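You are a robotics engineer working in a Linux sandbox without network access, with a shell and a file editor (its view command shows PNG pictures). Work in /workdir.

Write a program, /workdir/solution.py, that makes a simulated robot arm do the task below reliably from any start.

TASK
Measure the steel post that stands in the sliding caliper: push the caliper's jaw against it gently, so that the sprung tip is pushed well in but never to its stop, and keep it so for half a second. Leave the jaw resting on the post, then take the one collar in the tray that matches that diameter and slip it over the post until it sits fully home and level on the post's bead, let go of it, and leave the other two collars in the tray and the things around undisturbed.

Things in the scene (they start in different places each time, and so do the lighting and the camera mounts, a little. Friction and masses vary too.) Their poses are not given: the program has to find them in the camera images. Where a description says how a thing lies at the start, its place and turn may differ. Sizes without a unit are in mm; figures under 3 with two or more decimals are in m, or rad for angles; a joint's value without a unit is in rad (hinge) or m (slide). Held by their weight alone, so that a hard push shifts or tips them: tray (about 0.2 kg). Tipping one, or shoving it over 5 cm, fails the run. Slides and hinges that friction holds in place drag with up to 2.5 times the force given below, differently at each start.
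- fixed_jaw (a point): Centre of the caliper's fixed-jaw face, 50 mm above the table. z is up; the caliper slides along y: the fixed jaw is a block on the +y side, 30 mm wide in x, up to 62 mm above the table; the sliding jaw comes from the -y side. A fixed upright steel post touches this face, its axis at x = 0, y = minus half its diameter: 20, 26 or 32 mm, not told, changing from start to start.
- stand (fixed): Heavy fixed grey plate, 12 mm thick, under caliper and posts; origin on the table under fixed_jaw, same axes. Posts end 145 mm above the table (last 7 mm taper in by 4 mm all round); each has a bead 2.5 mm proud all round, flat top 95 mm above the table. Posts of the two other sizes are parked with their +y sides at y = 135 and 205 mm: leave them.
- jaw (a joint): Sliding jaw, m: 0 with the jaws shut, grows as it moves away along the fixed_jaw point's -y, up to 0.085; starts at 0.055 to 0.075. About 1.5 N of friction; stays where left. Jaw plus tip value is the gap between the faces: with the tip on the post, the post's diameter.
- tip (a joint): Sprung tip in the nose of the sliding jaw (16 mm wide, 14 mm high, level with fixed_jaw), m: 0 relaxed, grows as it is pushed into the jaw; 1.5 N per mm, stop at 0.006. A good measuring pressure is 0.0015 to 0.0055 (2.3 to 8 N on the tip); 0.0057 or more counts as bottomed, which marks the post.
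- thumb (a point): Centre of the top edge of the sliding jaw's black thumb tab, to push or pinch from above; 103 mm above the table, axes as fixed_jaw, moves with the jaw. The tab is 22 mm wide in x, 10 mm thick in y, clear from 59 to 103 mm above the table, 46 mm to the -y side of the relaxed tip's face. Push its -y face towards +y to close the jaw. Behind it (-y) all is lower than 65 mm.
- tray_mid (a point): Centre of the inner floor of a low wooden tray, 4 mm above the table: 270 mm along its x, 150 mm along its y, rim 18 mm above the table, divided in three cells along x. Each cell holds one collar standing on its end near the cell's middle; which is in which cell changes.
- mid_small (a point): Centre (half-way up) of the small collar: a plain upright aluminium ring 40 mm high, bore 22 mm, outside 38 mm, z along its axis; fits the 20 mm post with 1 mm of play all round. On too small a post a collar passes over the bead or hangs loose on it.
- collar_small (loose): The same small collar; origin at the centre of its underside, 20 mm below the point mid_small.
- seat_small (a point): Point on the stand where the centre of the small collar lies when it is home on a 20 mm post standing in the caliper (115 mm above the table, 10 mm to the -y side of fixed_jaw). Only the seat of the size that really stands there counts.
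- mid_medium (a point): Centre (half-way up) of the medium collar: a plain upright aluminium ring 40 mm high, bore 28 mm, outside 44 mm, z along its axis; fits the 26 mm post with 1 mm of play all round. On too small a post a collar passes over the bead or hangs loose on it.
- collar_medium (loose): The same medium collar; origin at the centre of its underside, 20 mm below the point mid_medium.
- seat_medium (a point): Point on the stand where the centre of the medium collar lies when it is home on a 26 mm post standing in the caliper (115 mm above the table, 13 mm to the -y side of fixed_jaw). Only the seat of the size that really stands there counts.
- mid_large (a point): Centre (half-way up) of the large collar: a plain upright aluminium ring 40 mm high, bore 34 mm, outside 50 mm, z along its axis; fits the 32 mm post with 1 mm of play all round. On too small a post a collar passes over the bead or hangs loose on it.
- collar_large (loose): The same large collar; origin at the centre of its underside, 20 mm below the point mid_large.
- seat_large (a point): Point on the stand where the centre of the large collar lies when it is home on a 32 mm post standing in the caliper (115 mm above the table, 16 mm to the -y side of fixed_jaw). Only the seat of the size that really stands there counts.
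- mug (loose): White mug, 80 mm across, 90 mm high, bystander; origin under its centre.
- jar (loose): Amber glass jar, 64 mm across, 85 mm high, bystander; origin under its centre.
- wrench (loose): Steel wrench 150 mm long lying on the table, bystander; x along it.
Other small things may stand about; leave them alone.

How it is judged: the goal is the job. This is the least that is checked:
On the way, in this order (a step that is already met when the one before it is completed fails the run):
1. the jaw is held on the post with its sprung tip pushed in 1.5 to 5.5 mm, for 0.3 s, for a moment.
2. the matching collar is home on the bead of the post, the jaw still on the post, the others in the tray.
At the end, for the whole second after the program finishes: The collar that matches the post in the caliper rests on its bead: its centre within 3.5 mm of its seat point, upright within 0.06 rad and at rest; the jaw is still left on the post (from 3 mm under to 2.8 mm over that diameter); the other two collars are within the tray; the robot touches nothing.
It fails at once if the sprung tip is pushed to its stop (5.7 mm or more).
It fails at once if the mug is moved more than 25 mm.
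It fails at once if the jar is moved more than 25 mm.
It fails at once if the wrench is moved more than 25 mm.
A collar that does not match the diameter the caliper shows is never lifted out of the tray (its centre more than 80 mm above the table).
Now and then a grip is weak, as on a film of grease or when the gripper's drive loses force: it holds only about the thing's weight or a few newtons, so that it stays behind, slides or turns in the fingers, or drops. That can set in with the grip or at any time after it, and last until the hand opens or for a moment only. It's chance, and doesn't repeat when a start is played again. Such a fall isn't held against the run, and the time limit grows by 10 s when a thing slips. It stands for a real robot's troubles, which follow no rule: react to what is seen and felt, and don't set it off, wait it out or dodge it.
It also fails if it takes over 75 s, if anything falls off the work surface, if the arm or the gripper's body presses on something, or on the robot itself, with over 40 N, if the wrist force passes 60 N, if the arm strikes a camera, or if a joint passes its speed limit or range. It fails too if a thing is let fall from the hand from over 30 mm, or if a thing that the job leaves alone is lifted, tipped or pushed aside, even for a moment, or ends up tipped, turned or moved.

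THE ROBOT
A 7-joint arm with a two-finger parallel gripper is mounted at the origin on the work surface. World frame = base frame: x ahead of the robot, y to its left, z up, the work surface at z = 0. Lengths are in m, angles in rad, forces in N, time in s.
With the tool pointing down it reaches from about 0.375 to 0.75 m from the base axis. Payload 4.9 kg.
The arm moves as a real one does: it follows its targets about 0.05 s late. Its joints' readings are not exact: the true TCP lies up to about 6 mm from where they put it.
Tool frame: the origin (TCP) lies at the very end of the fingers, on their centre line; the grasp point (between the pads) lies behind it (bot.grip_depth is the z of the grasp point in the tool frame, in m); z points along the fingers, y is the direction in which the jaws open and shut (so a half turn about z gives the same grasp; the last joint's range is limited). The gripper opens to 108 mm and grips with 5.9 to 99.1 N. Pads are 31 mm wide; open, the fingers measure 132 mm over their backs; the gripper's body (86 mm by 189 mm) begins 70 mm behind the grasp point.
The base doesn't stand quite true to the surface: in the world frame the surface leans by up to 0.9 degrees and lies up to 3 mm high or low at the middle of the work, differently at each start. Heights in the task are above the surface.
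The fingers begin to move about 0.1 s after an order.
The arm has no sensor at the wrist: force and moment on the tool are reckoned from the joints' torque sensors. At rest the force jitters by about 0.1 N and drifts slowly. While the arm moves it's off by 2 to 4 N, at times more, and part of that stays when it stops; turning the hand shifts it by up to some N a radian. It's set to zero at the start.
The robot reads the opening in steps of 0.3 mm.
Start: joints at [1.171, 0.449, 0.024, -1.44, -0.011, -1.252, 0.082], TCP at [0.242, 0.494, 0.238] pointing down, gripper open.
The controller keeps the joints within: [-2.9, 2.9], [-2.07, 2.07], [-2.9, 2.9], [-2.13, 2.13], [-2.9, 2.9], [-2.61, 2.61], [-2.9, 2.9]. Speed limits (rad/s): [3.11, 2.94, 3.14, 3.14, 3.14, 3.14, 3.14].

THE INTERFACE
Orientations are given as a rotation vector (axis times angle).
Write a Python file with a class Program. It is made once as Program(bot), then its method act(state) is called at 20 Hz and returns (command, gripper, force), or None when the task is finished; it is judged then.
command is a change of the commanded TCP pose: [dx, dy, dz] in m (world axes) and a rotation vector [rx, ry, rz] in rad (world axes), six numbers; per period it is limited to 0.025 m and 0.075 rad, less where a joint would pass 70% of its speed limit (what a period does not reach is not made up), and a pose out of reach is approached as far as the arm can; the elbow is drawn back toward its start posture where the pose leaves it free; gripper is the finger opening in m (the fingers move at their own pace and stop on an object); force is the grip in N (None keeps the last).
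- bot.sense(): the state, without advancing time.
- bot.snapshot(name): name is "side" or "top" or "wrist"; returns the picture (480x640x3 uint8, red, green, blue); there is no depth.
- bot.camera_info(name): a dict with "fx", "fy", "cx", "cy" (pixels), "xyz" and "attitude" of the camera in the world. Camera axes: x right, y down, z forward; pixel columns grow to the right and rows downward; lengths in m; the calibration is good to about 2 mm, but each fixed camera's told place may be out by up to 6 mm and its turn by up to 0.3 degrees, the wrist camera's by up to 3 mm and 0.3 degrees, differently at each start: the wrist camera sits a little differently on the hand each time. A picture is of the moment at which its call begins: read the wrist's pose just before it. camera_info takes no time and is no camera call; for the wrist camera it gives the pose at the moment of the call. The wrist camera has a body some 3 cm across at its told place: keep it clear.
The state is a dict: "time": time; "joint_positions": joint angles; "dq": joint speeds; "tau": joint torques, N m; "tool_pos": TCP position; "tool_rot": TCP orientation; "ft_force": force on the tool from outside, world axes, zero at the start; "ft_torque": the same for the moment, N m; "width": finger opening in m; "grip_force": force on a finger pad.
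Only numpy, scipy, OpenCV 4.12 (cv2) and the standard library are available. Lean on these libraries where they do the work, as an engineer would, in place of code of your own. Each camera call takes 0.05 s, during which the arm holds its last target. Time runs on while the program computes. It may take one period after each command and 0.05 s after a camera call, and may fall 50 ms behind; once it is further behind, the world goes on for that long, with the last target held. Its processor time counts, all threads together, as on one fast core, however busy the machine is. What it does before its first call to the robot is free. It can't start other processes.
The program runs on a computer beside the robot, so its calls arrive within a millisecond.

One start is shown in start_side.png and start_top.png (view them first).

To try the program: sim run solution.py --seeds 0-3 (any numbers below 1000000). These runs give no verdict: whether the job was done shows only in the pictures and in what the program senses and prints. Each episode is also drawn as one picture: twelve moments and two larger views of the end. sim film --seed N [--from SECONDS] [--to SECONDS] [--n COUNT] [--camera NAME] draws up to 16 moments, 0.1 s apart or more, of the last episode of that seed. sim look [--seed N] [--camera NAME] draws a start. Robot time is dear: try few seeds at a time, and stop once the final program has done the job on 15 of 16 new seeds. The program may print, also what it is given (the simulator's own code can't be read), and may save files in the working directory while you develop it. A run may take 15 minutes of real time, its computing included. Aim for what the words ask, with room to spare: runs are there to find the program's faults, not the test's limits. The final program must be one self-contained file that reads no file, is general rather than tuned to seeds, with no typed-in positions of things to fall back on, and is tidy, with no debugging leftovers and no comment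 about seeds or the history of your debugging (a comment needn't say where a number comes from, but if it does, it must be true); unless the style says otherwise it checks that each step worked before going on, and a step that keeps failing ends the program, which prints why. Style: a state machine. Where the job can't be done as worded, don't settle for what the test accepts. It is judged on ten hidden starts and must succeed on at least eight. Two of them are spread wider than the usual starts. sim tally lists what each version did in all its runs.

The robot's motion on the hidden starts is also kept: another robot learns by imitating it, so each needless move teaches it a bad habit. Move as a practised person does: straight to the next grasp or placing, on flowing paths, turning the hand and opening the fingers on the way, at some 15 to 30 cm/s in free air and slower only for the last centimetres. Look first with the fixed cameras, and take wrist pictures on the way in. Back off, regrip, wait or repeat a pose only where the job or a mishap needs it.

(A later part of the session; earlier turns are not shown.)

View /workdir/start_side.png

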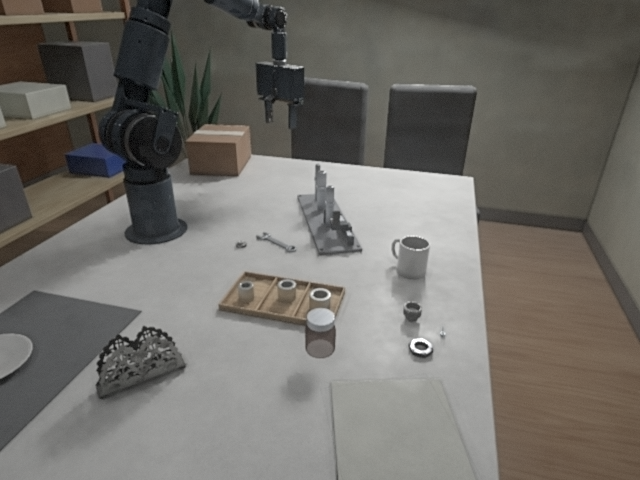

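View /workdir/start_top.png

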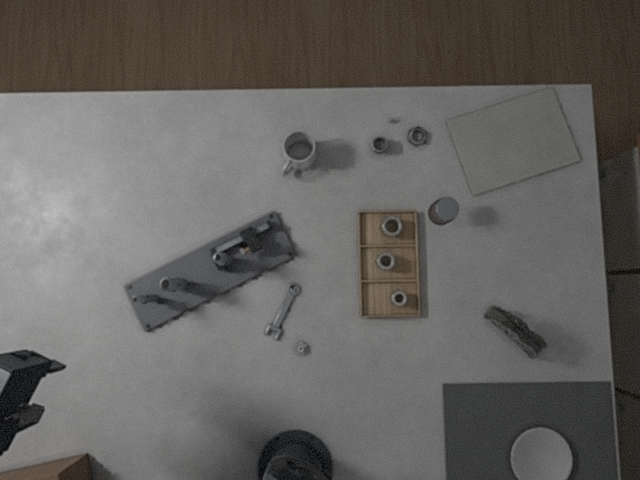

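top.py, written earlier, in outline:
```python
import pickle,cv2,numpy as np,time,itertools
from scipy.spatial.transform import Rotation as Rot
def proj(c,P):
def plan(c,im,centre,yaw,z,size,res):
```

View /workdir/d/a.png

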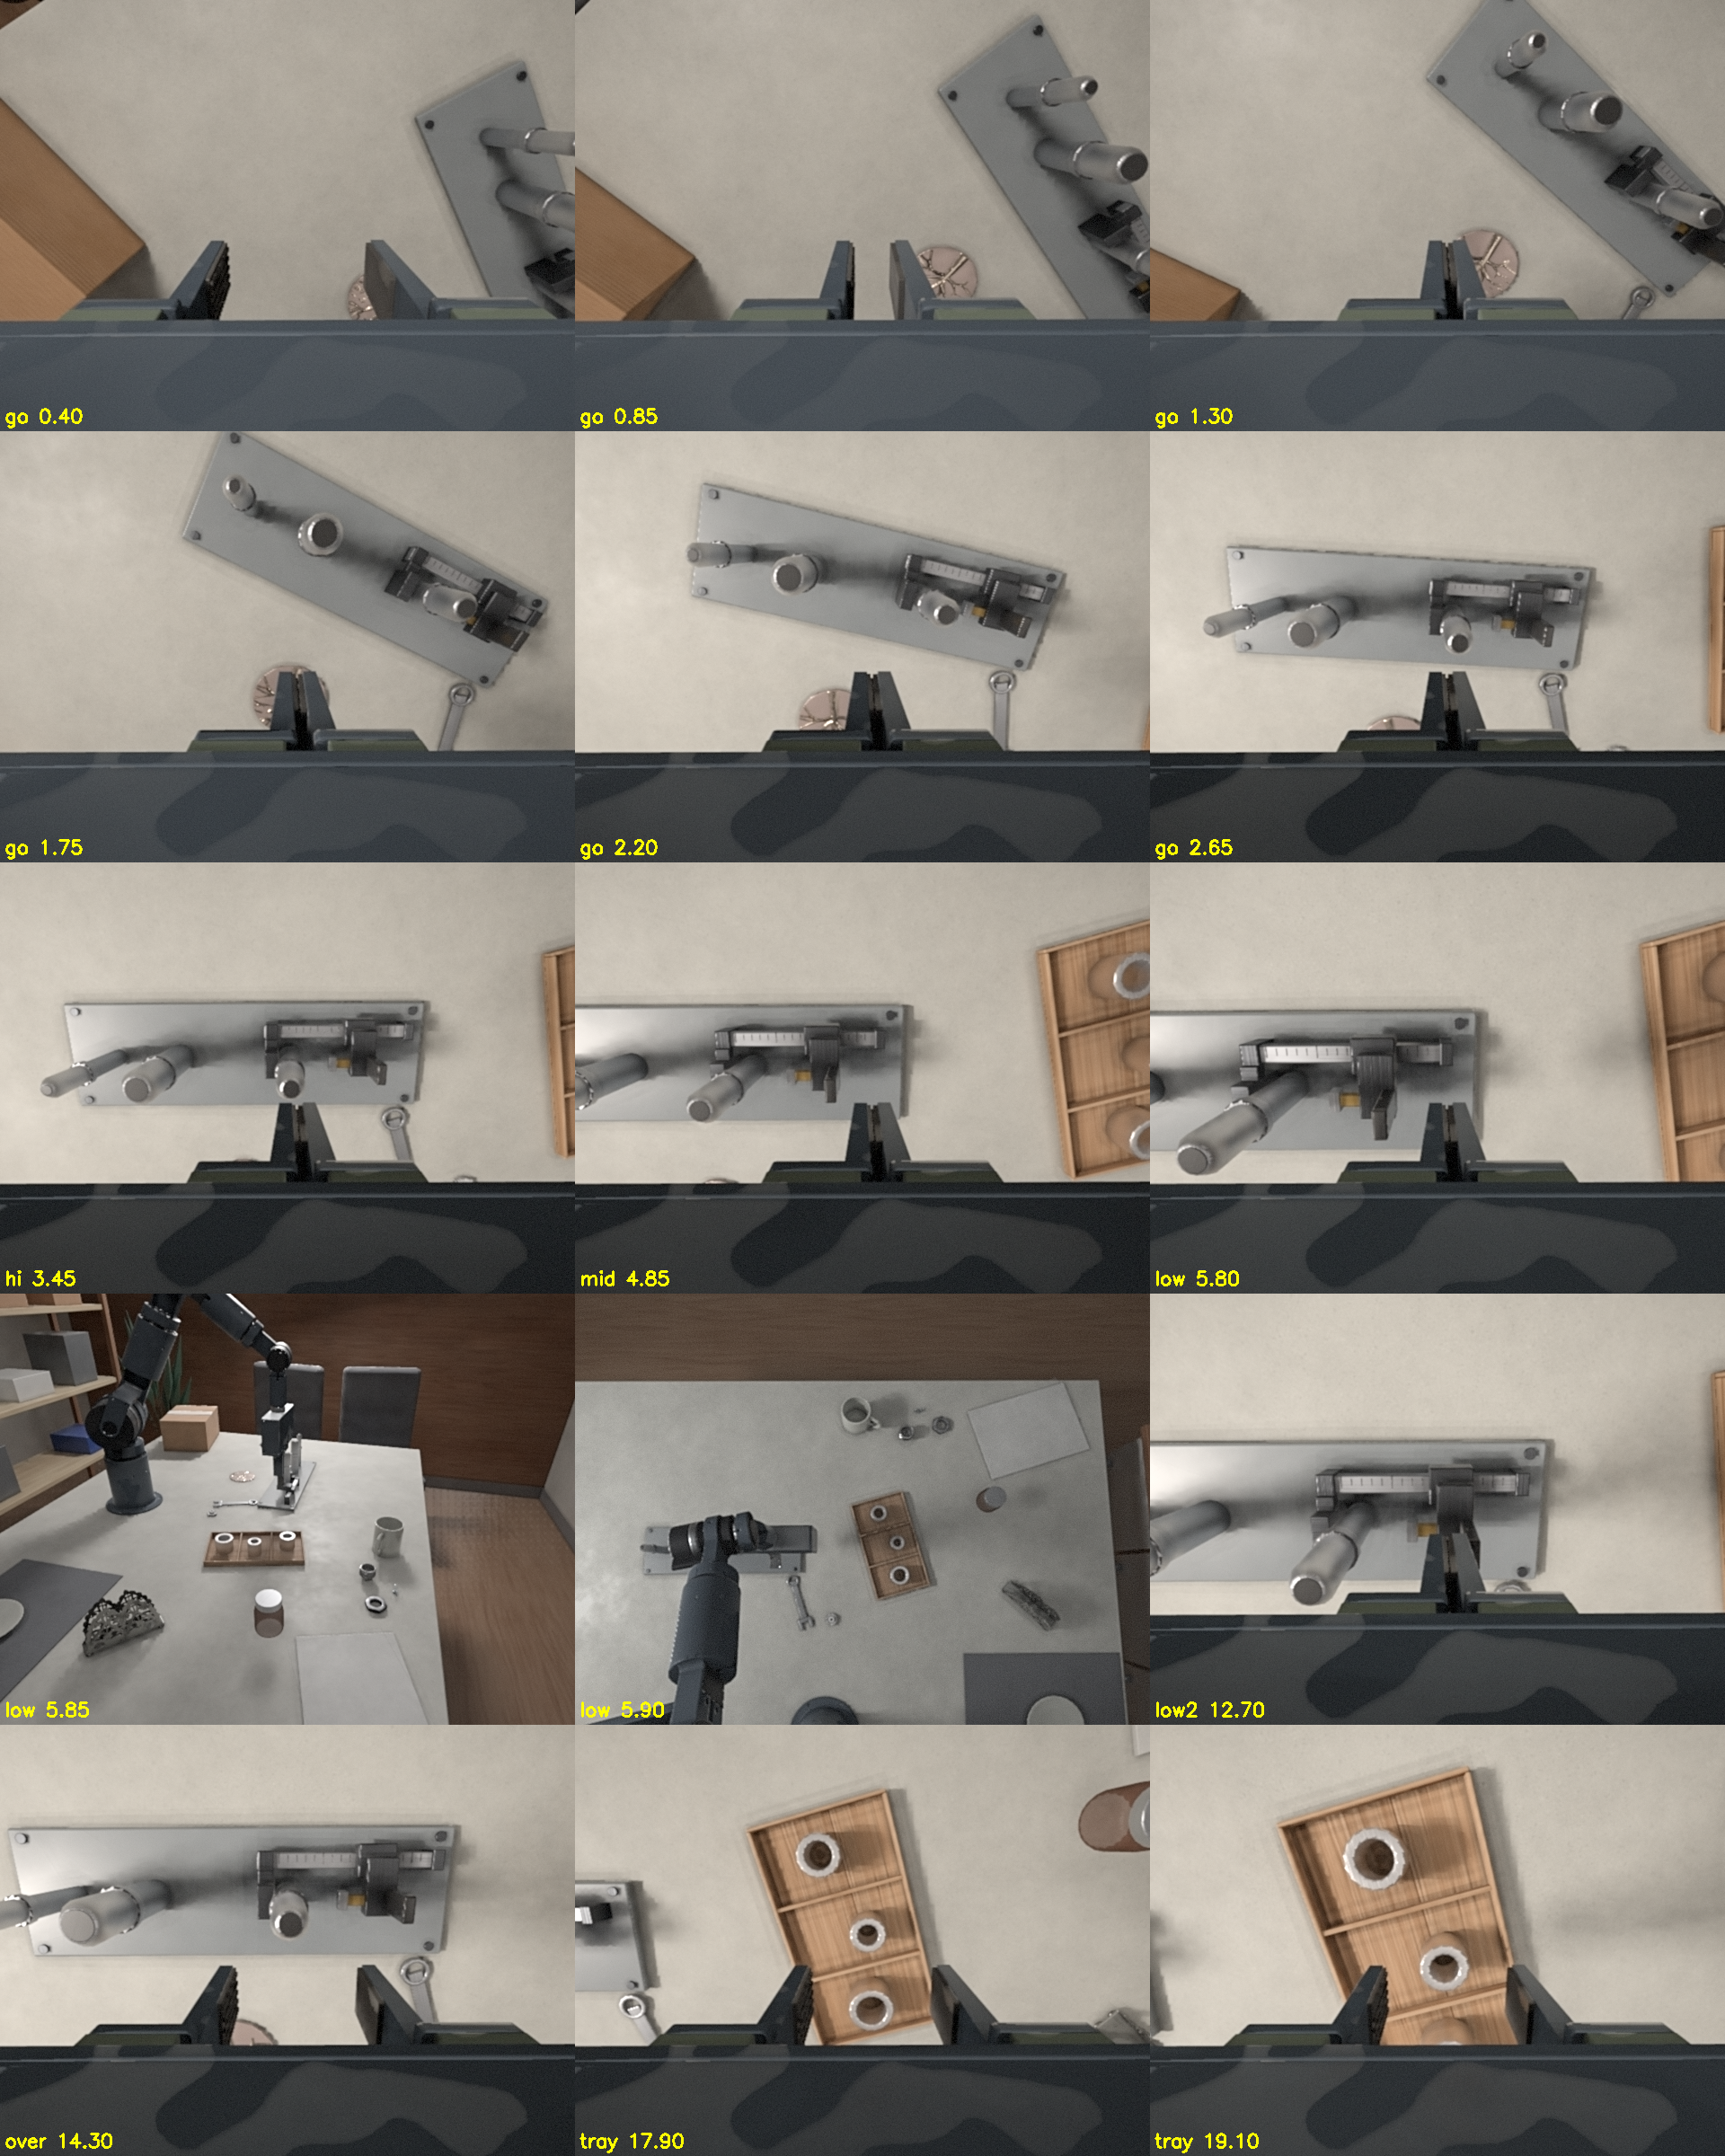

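```bash
cd /workdir; cat > v2.py <<'E'
import pickle,cv2,numpy as np,sys
log,pics=pickle.load(open('d/e0.pkl','rb'))
for i,p in enumerate(pics):print(i,p[0],p[1])
f=lambda i,x,y:cv2.resize(cv2.convertScaleAbs(pics[i][4][y:y+180,x:x+300,::-1],alpha=1.4),None,fx=3.2,fy=3.2,interpolation=cv2.INTER_CUBIC)
cv2.imwrite('d/a.png',np.vstack([np.hstack([f(9,70,170),f(12,150,170)]),np.hstack([f(13,230,100),f(7,230,130)]),np.hstack([f(15,170,100),f(15,200,190)])]))
E
python3 v2.py
```

View /workdir/d/a.png

```text
0  top
1 go wrist
2 go wrist
3 go wrist
4 go wrist
5 go wrist
6 go wrist
7 hi wrist
8 mid wrist
9 low wrist
10 low side
11 low top
12 low2 wrist
13 over wrist
14 tray wrist
15 tray wrist
```

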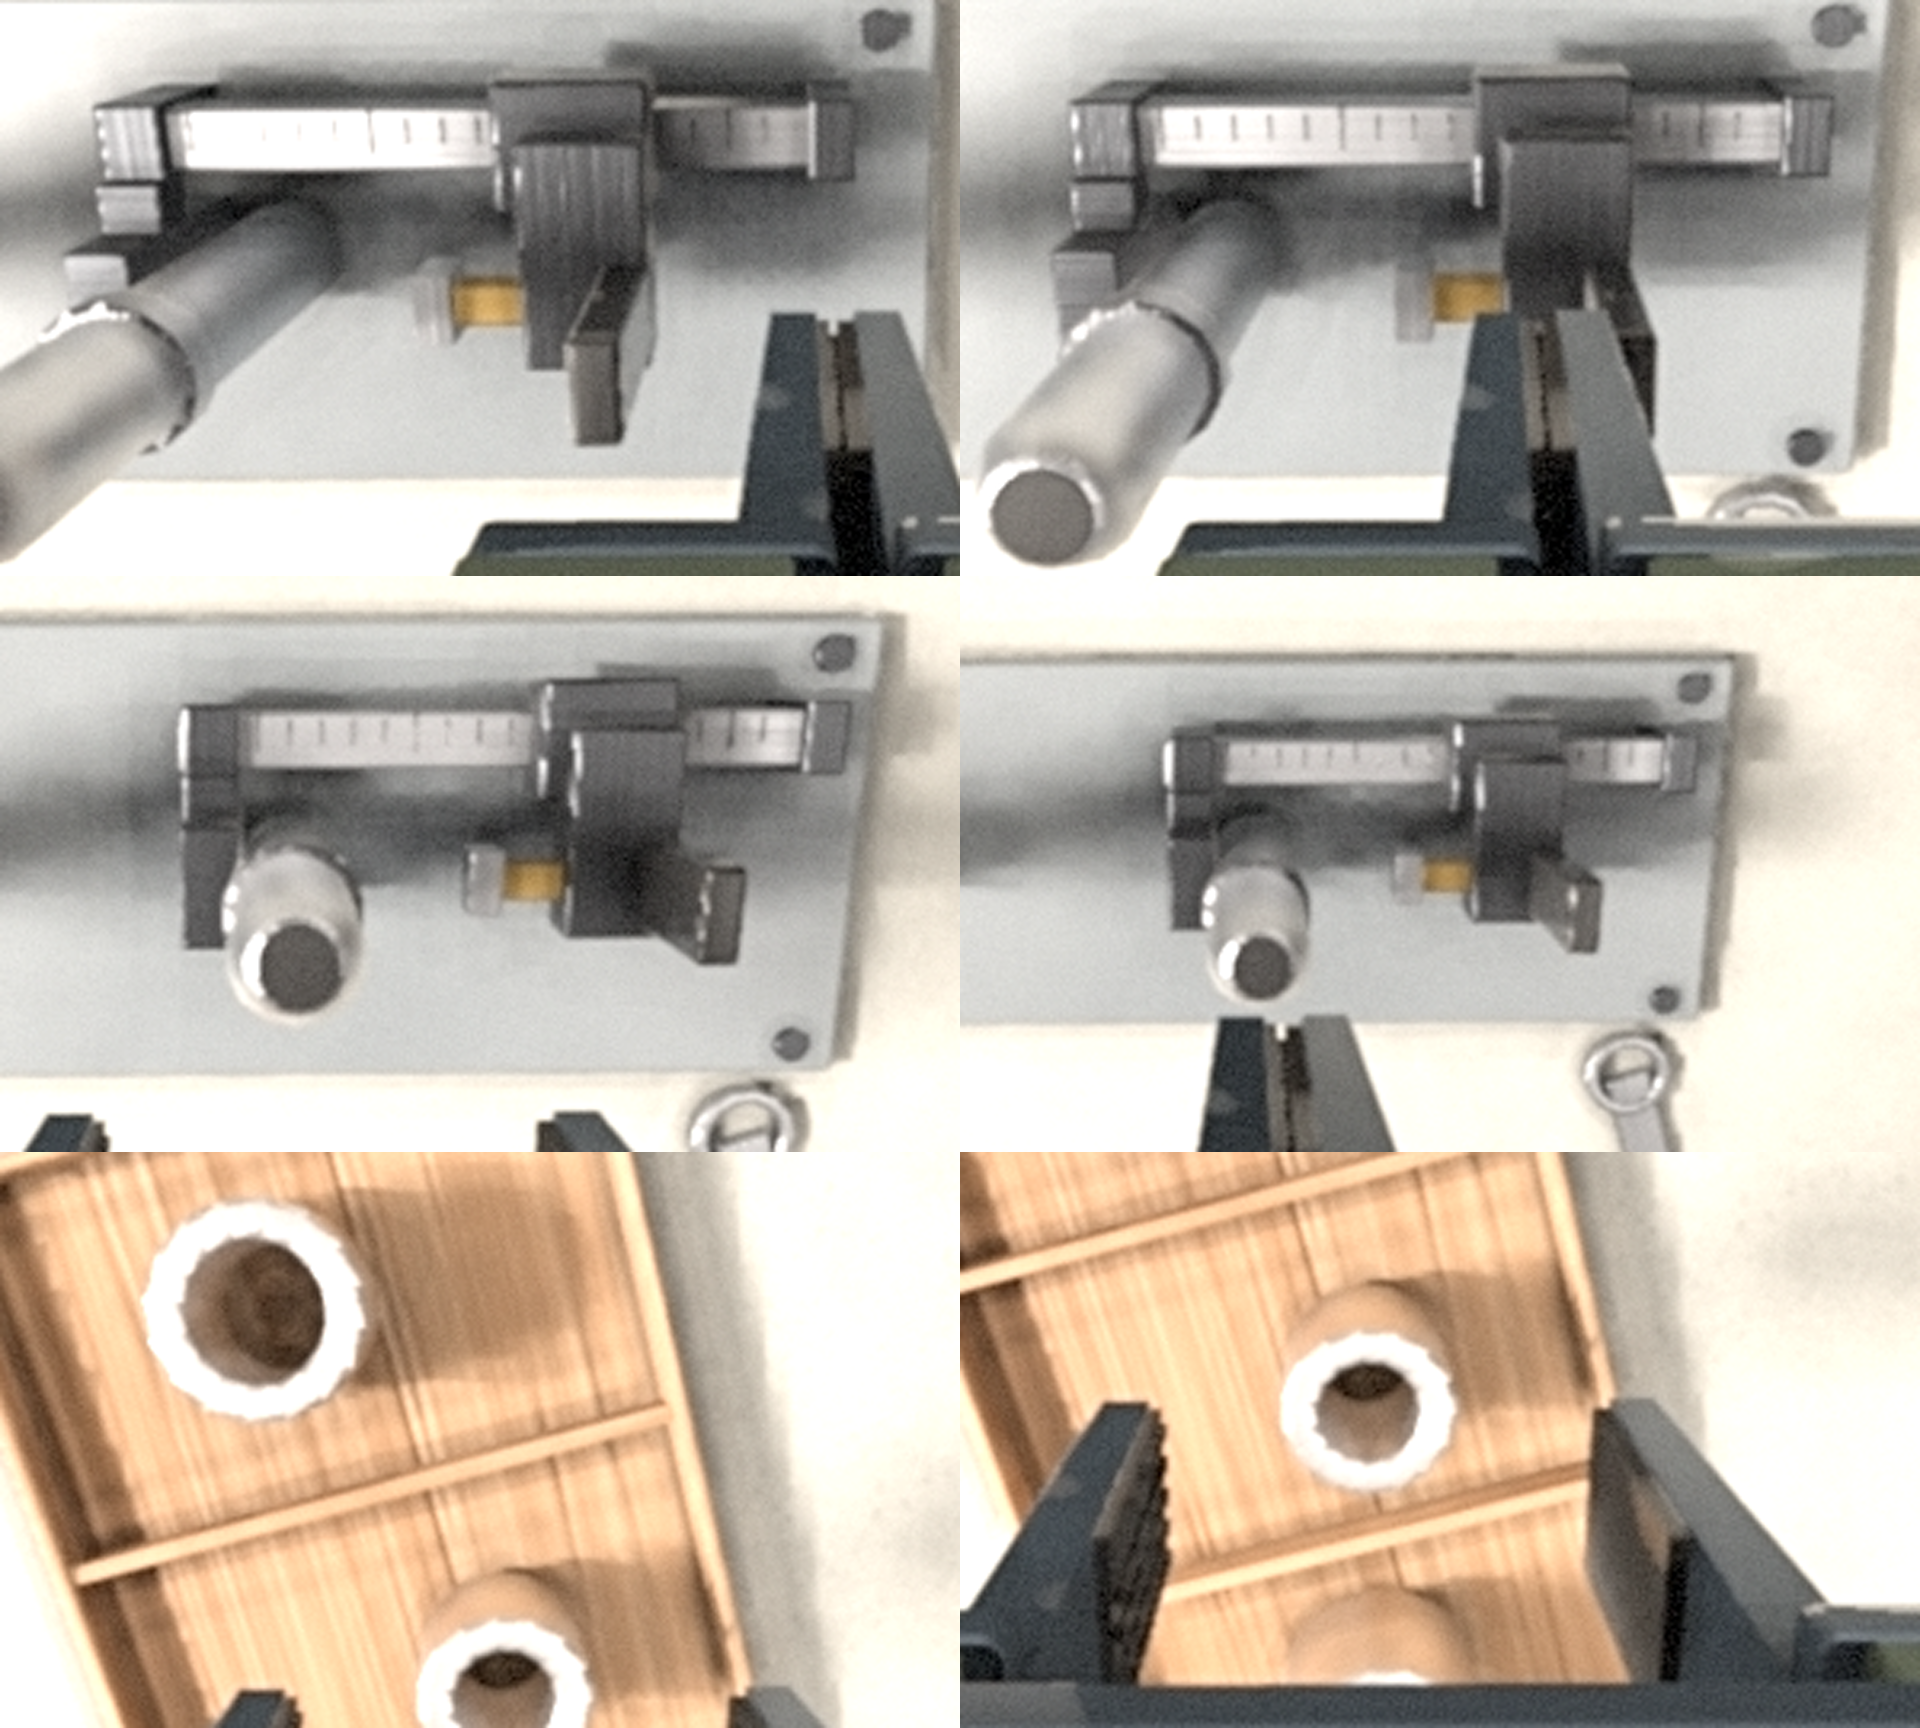

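```bash
cd /workdir; cat > geo.py <<'E'
from top import *
log,pics=pickle.load(open('d/e0.pkl','rb'))
out=[]
for i,z in ((7,.015),(13,.015),(12,.015),(7,.056),(13,.056),(9,.056),(7,.145),(13,.145)):
    c,im=pics[i][3:]
    p,tow=plan(c,im,np.array([.486,.276]),np.pi/2,z,(.48,.16),.0005)
    p=cv2.convertScaleAbs(p[:,:,::-1],alpha=1.3)
    for x in range(0,961,40): cv2.line(p,(x,0),(x,6),(0,0,255)); cv2.putText(p,str((x-480)//2),(x-12,18),0,.35,(0,0,255))
    out.append(p)
cv2.imwrite('d/a.png',np.vstack([np.hstack(out[i:i+2]) for i in range(0,8,2)]))
E
python3 geo.py
```

View /workdir/d/a.png

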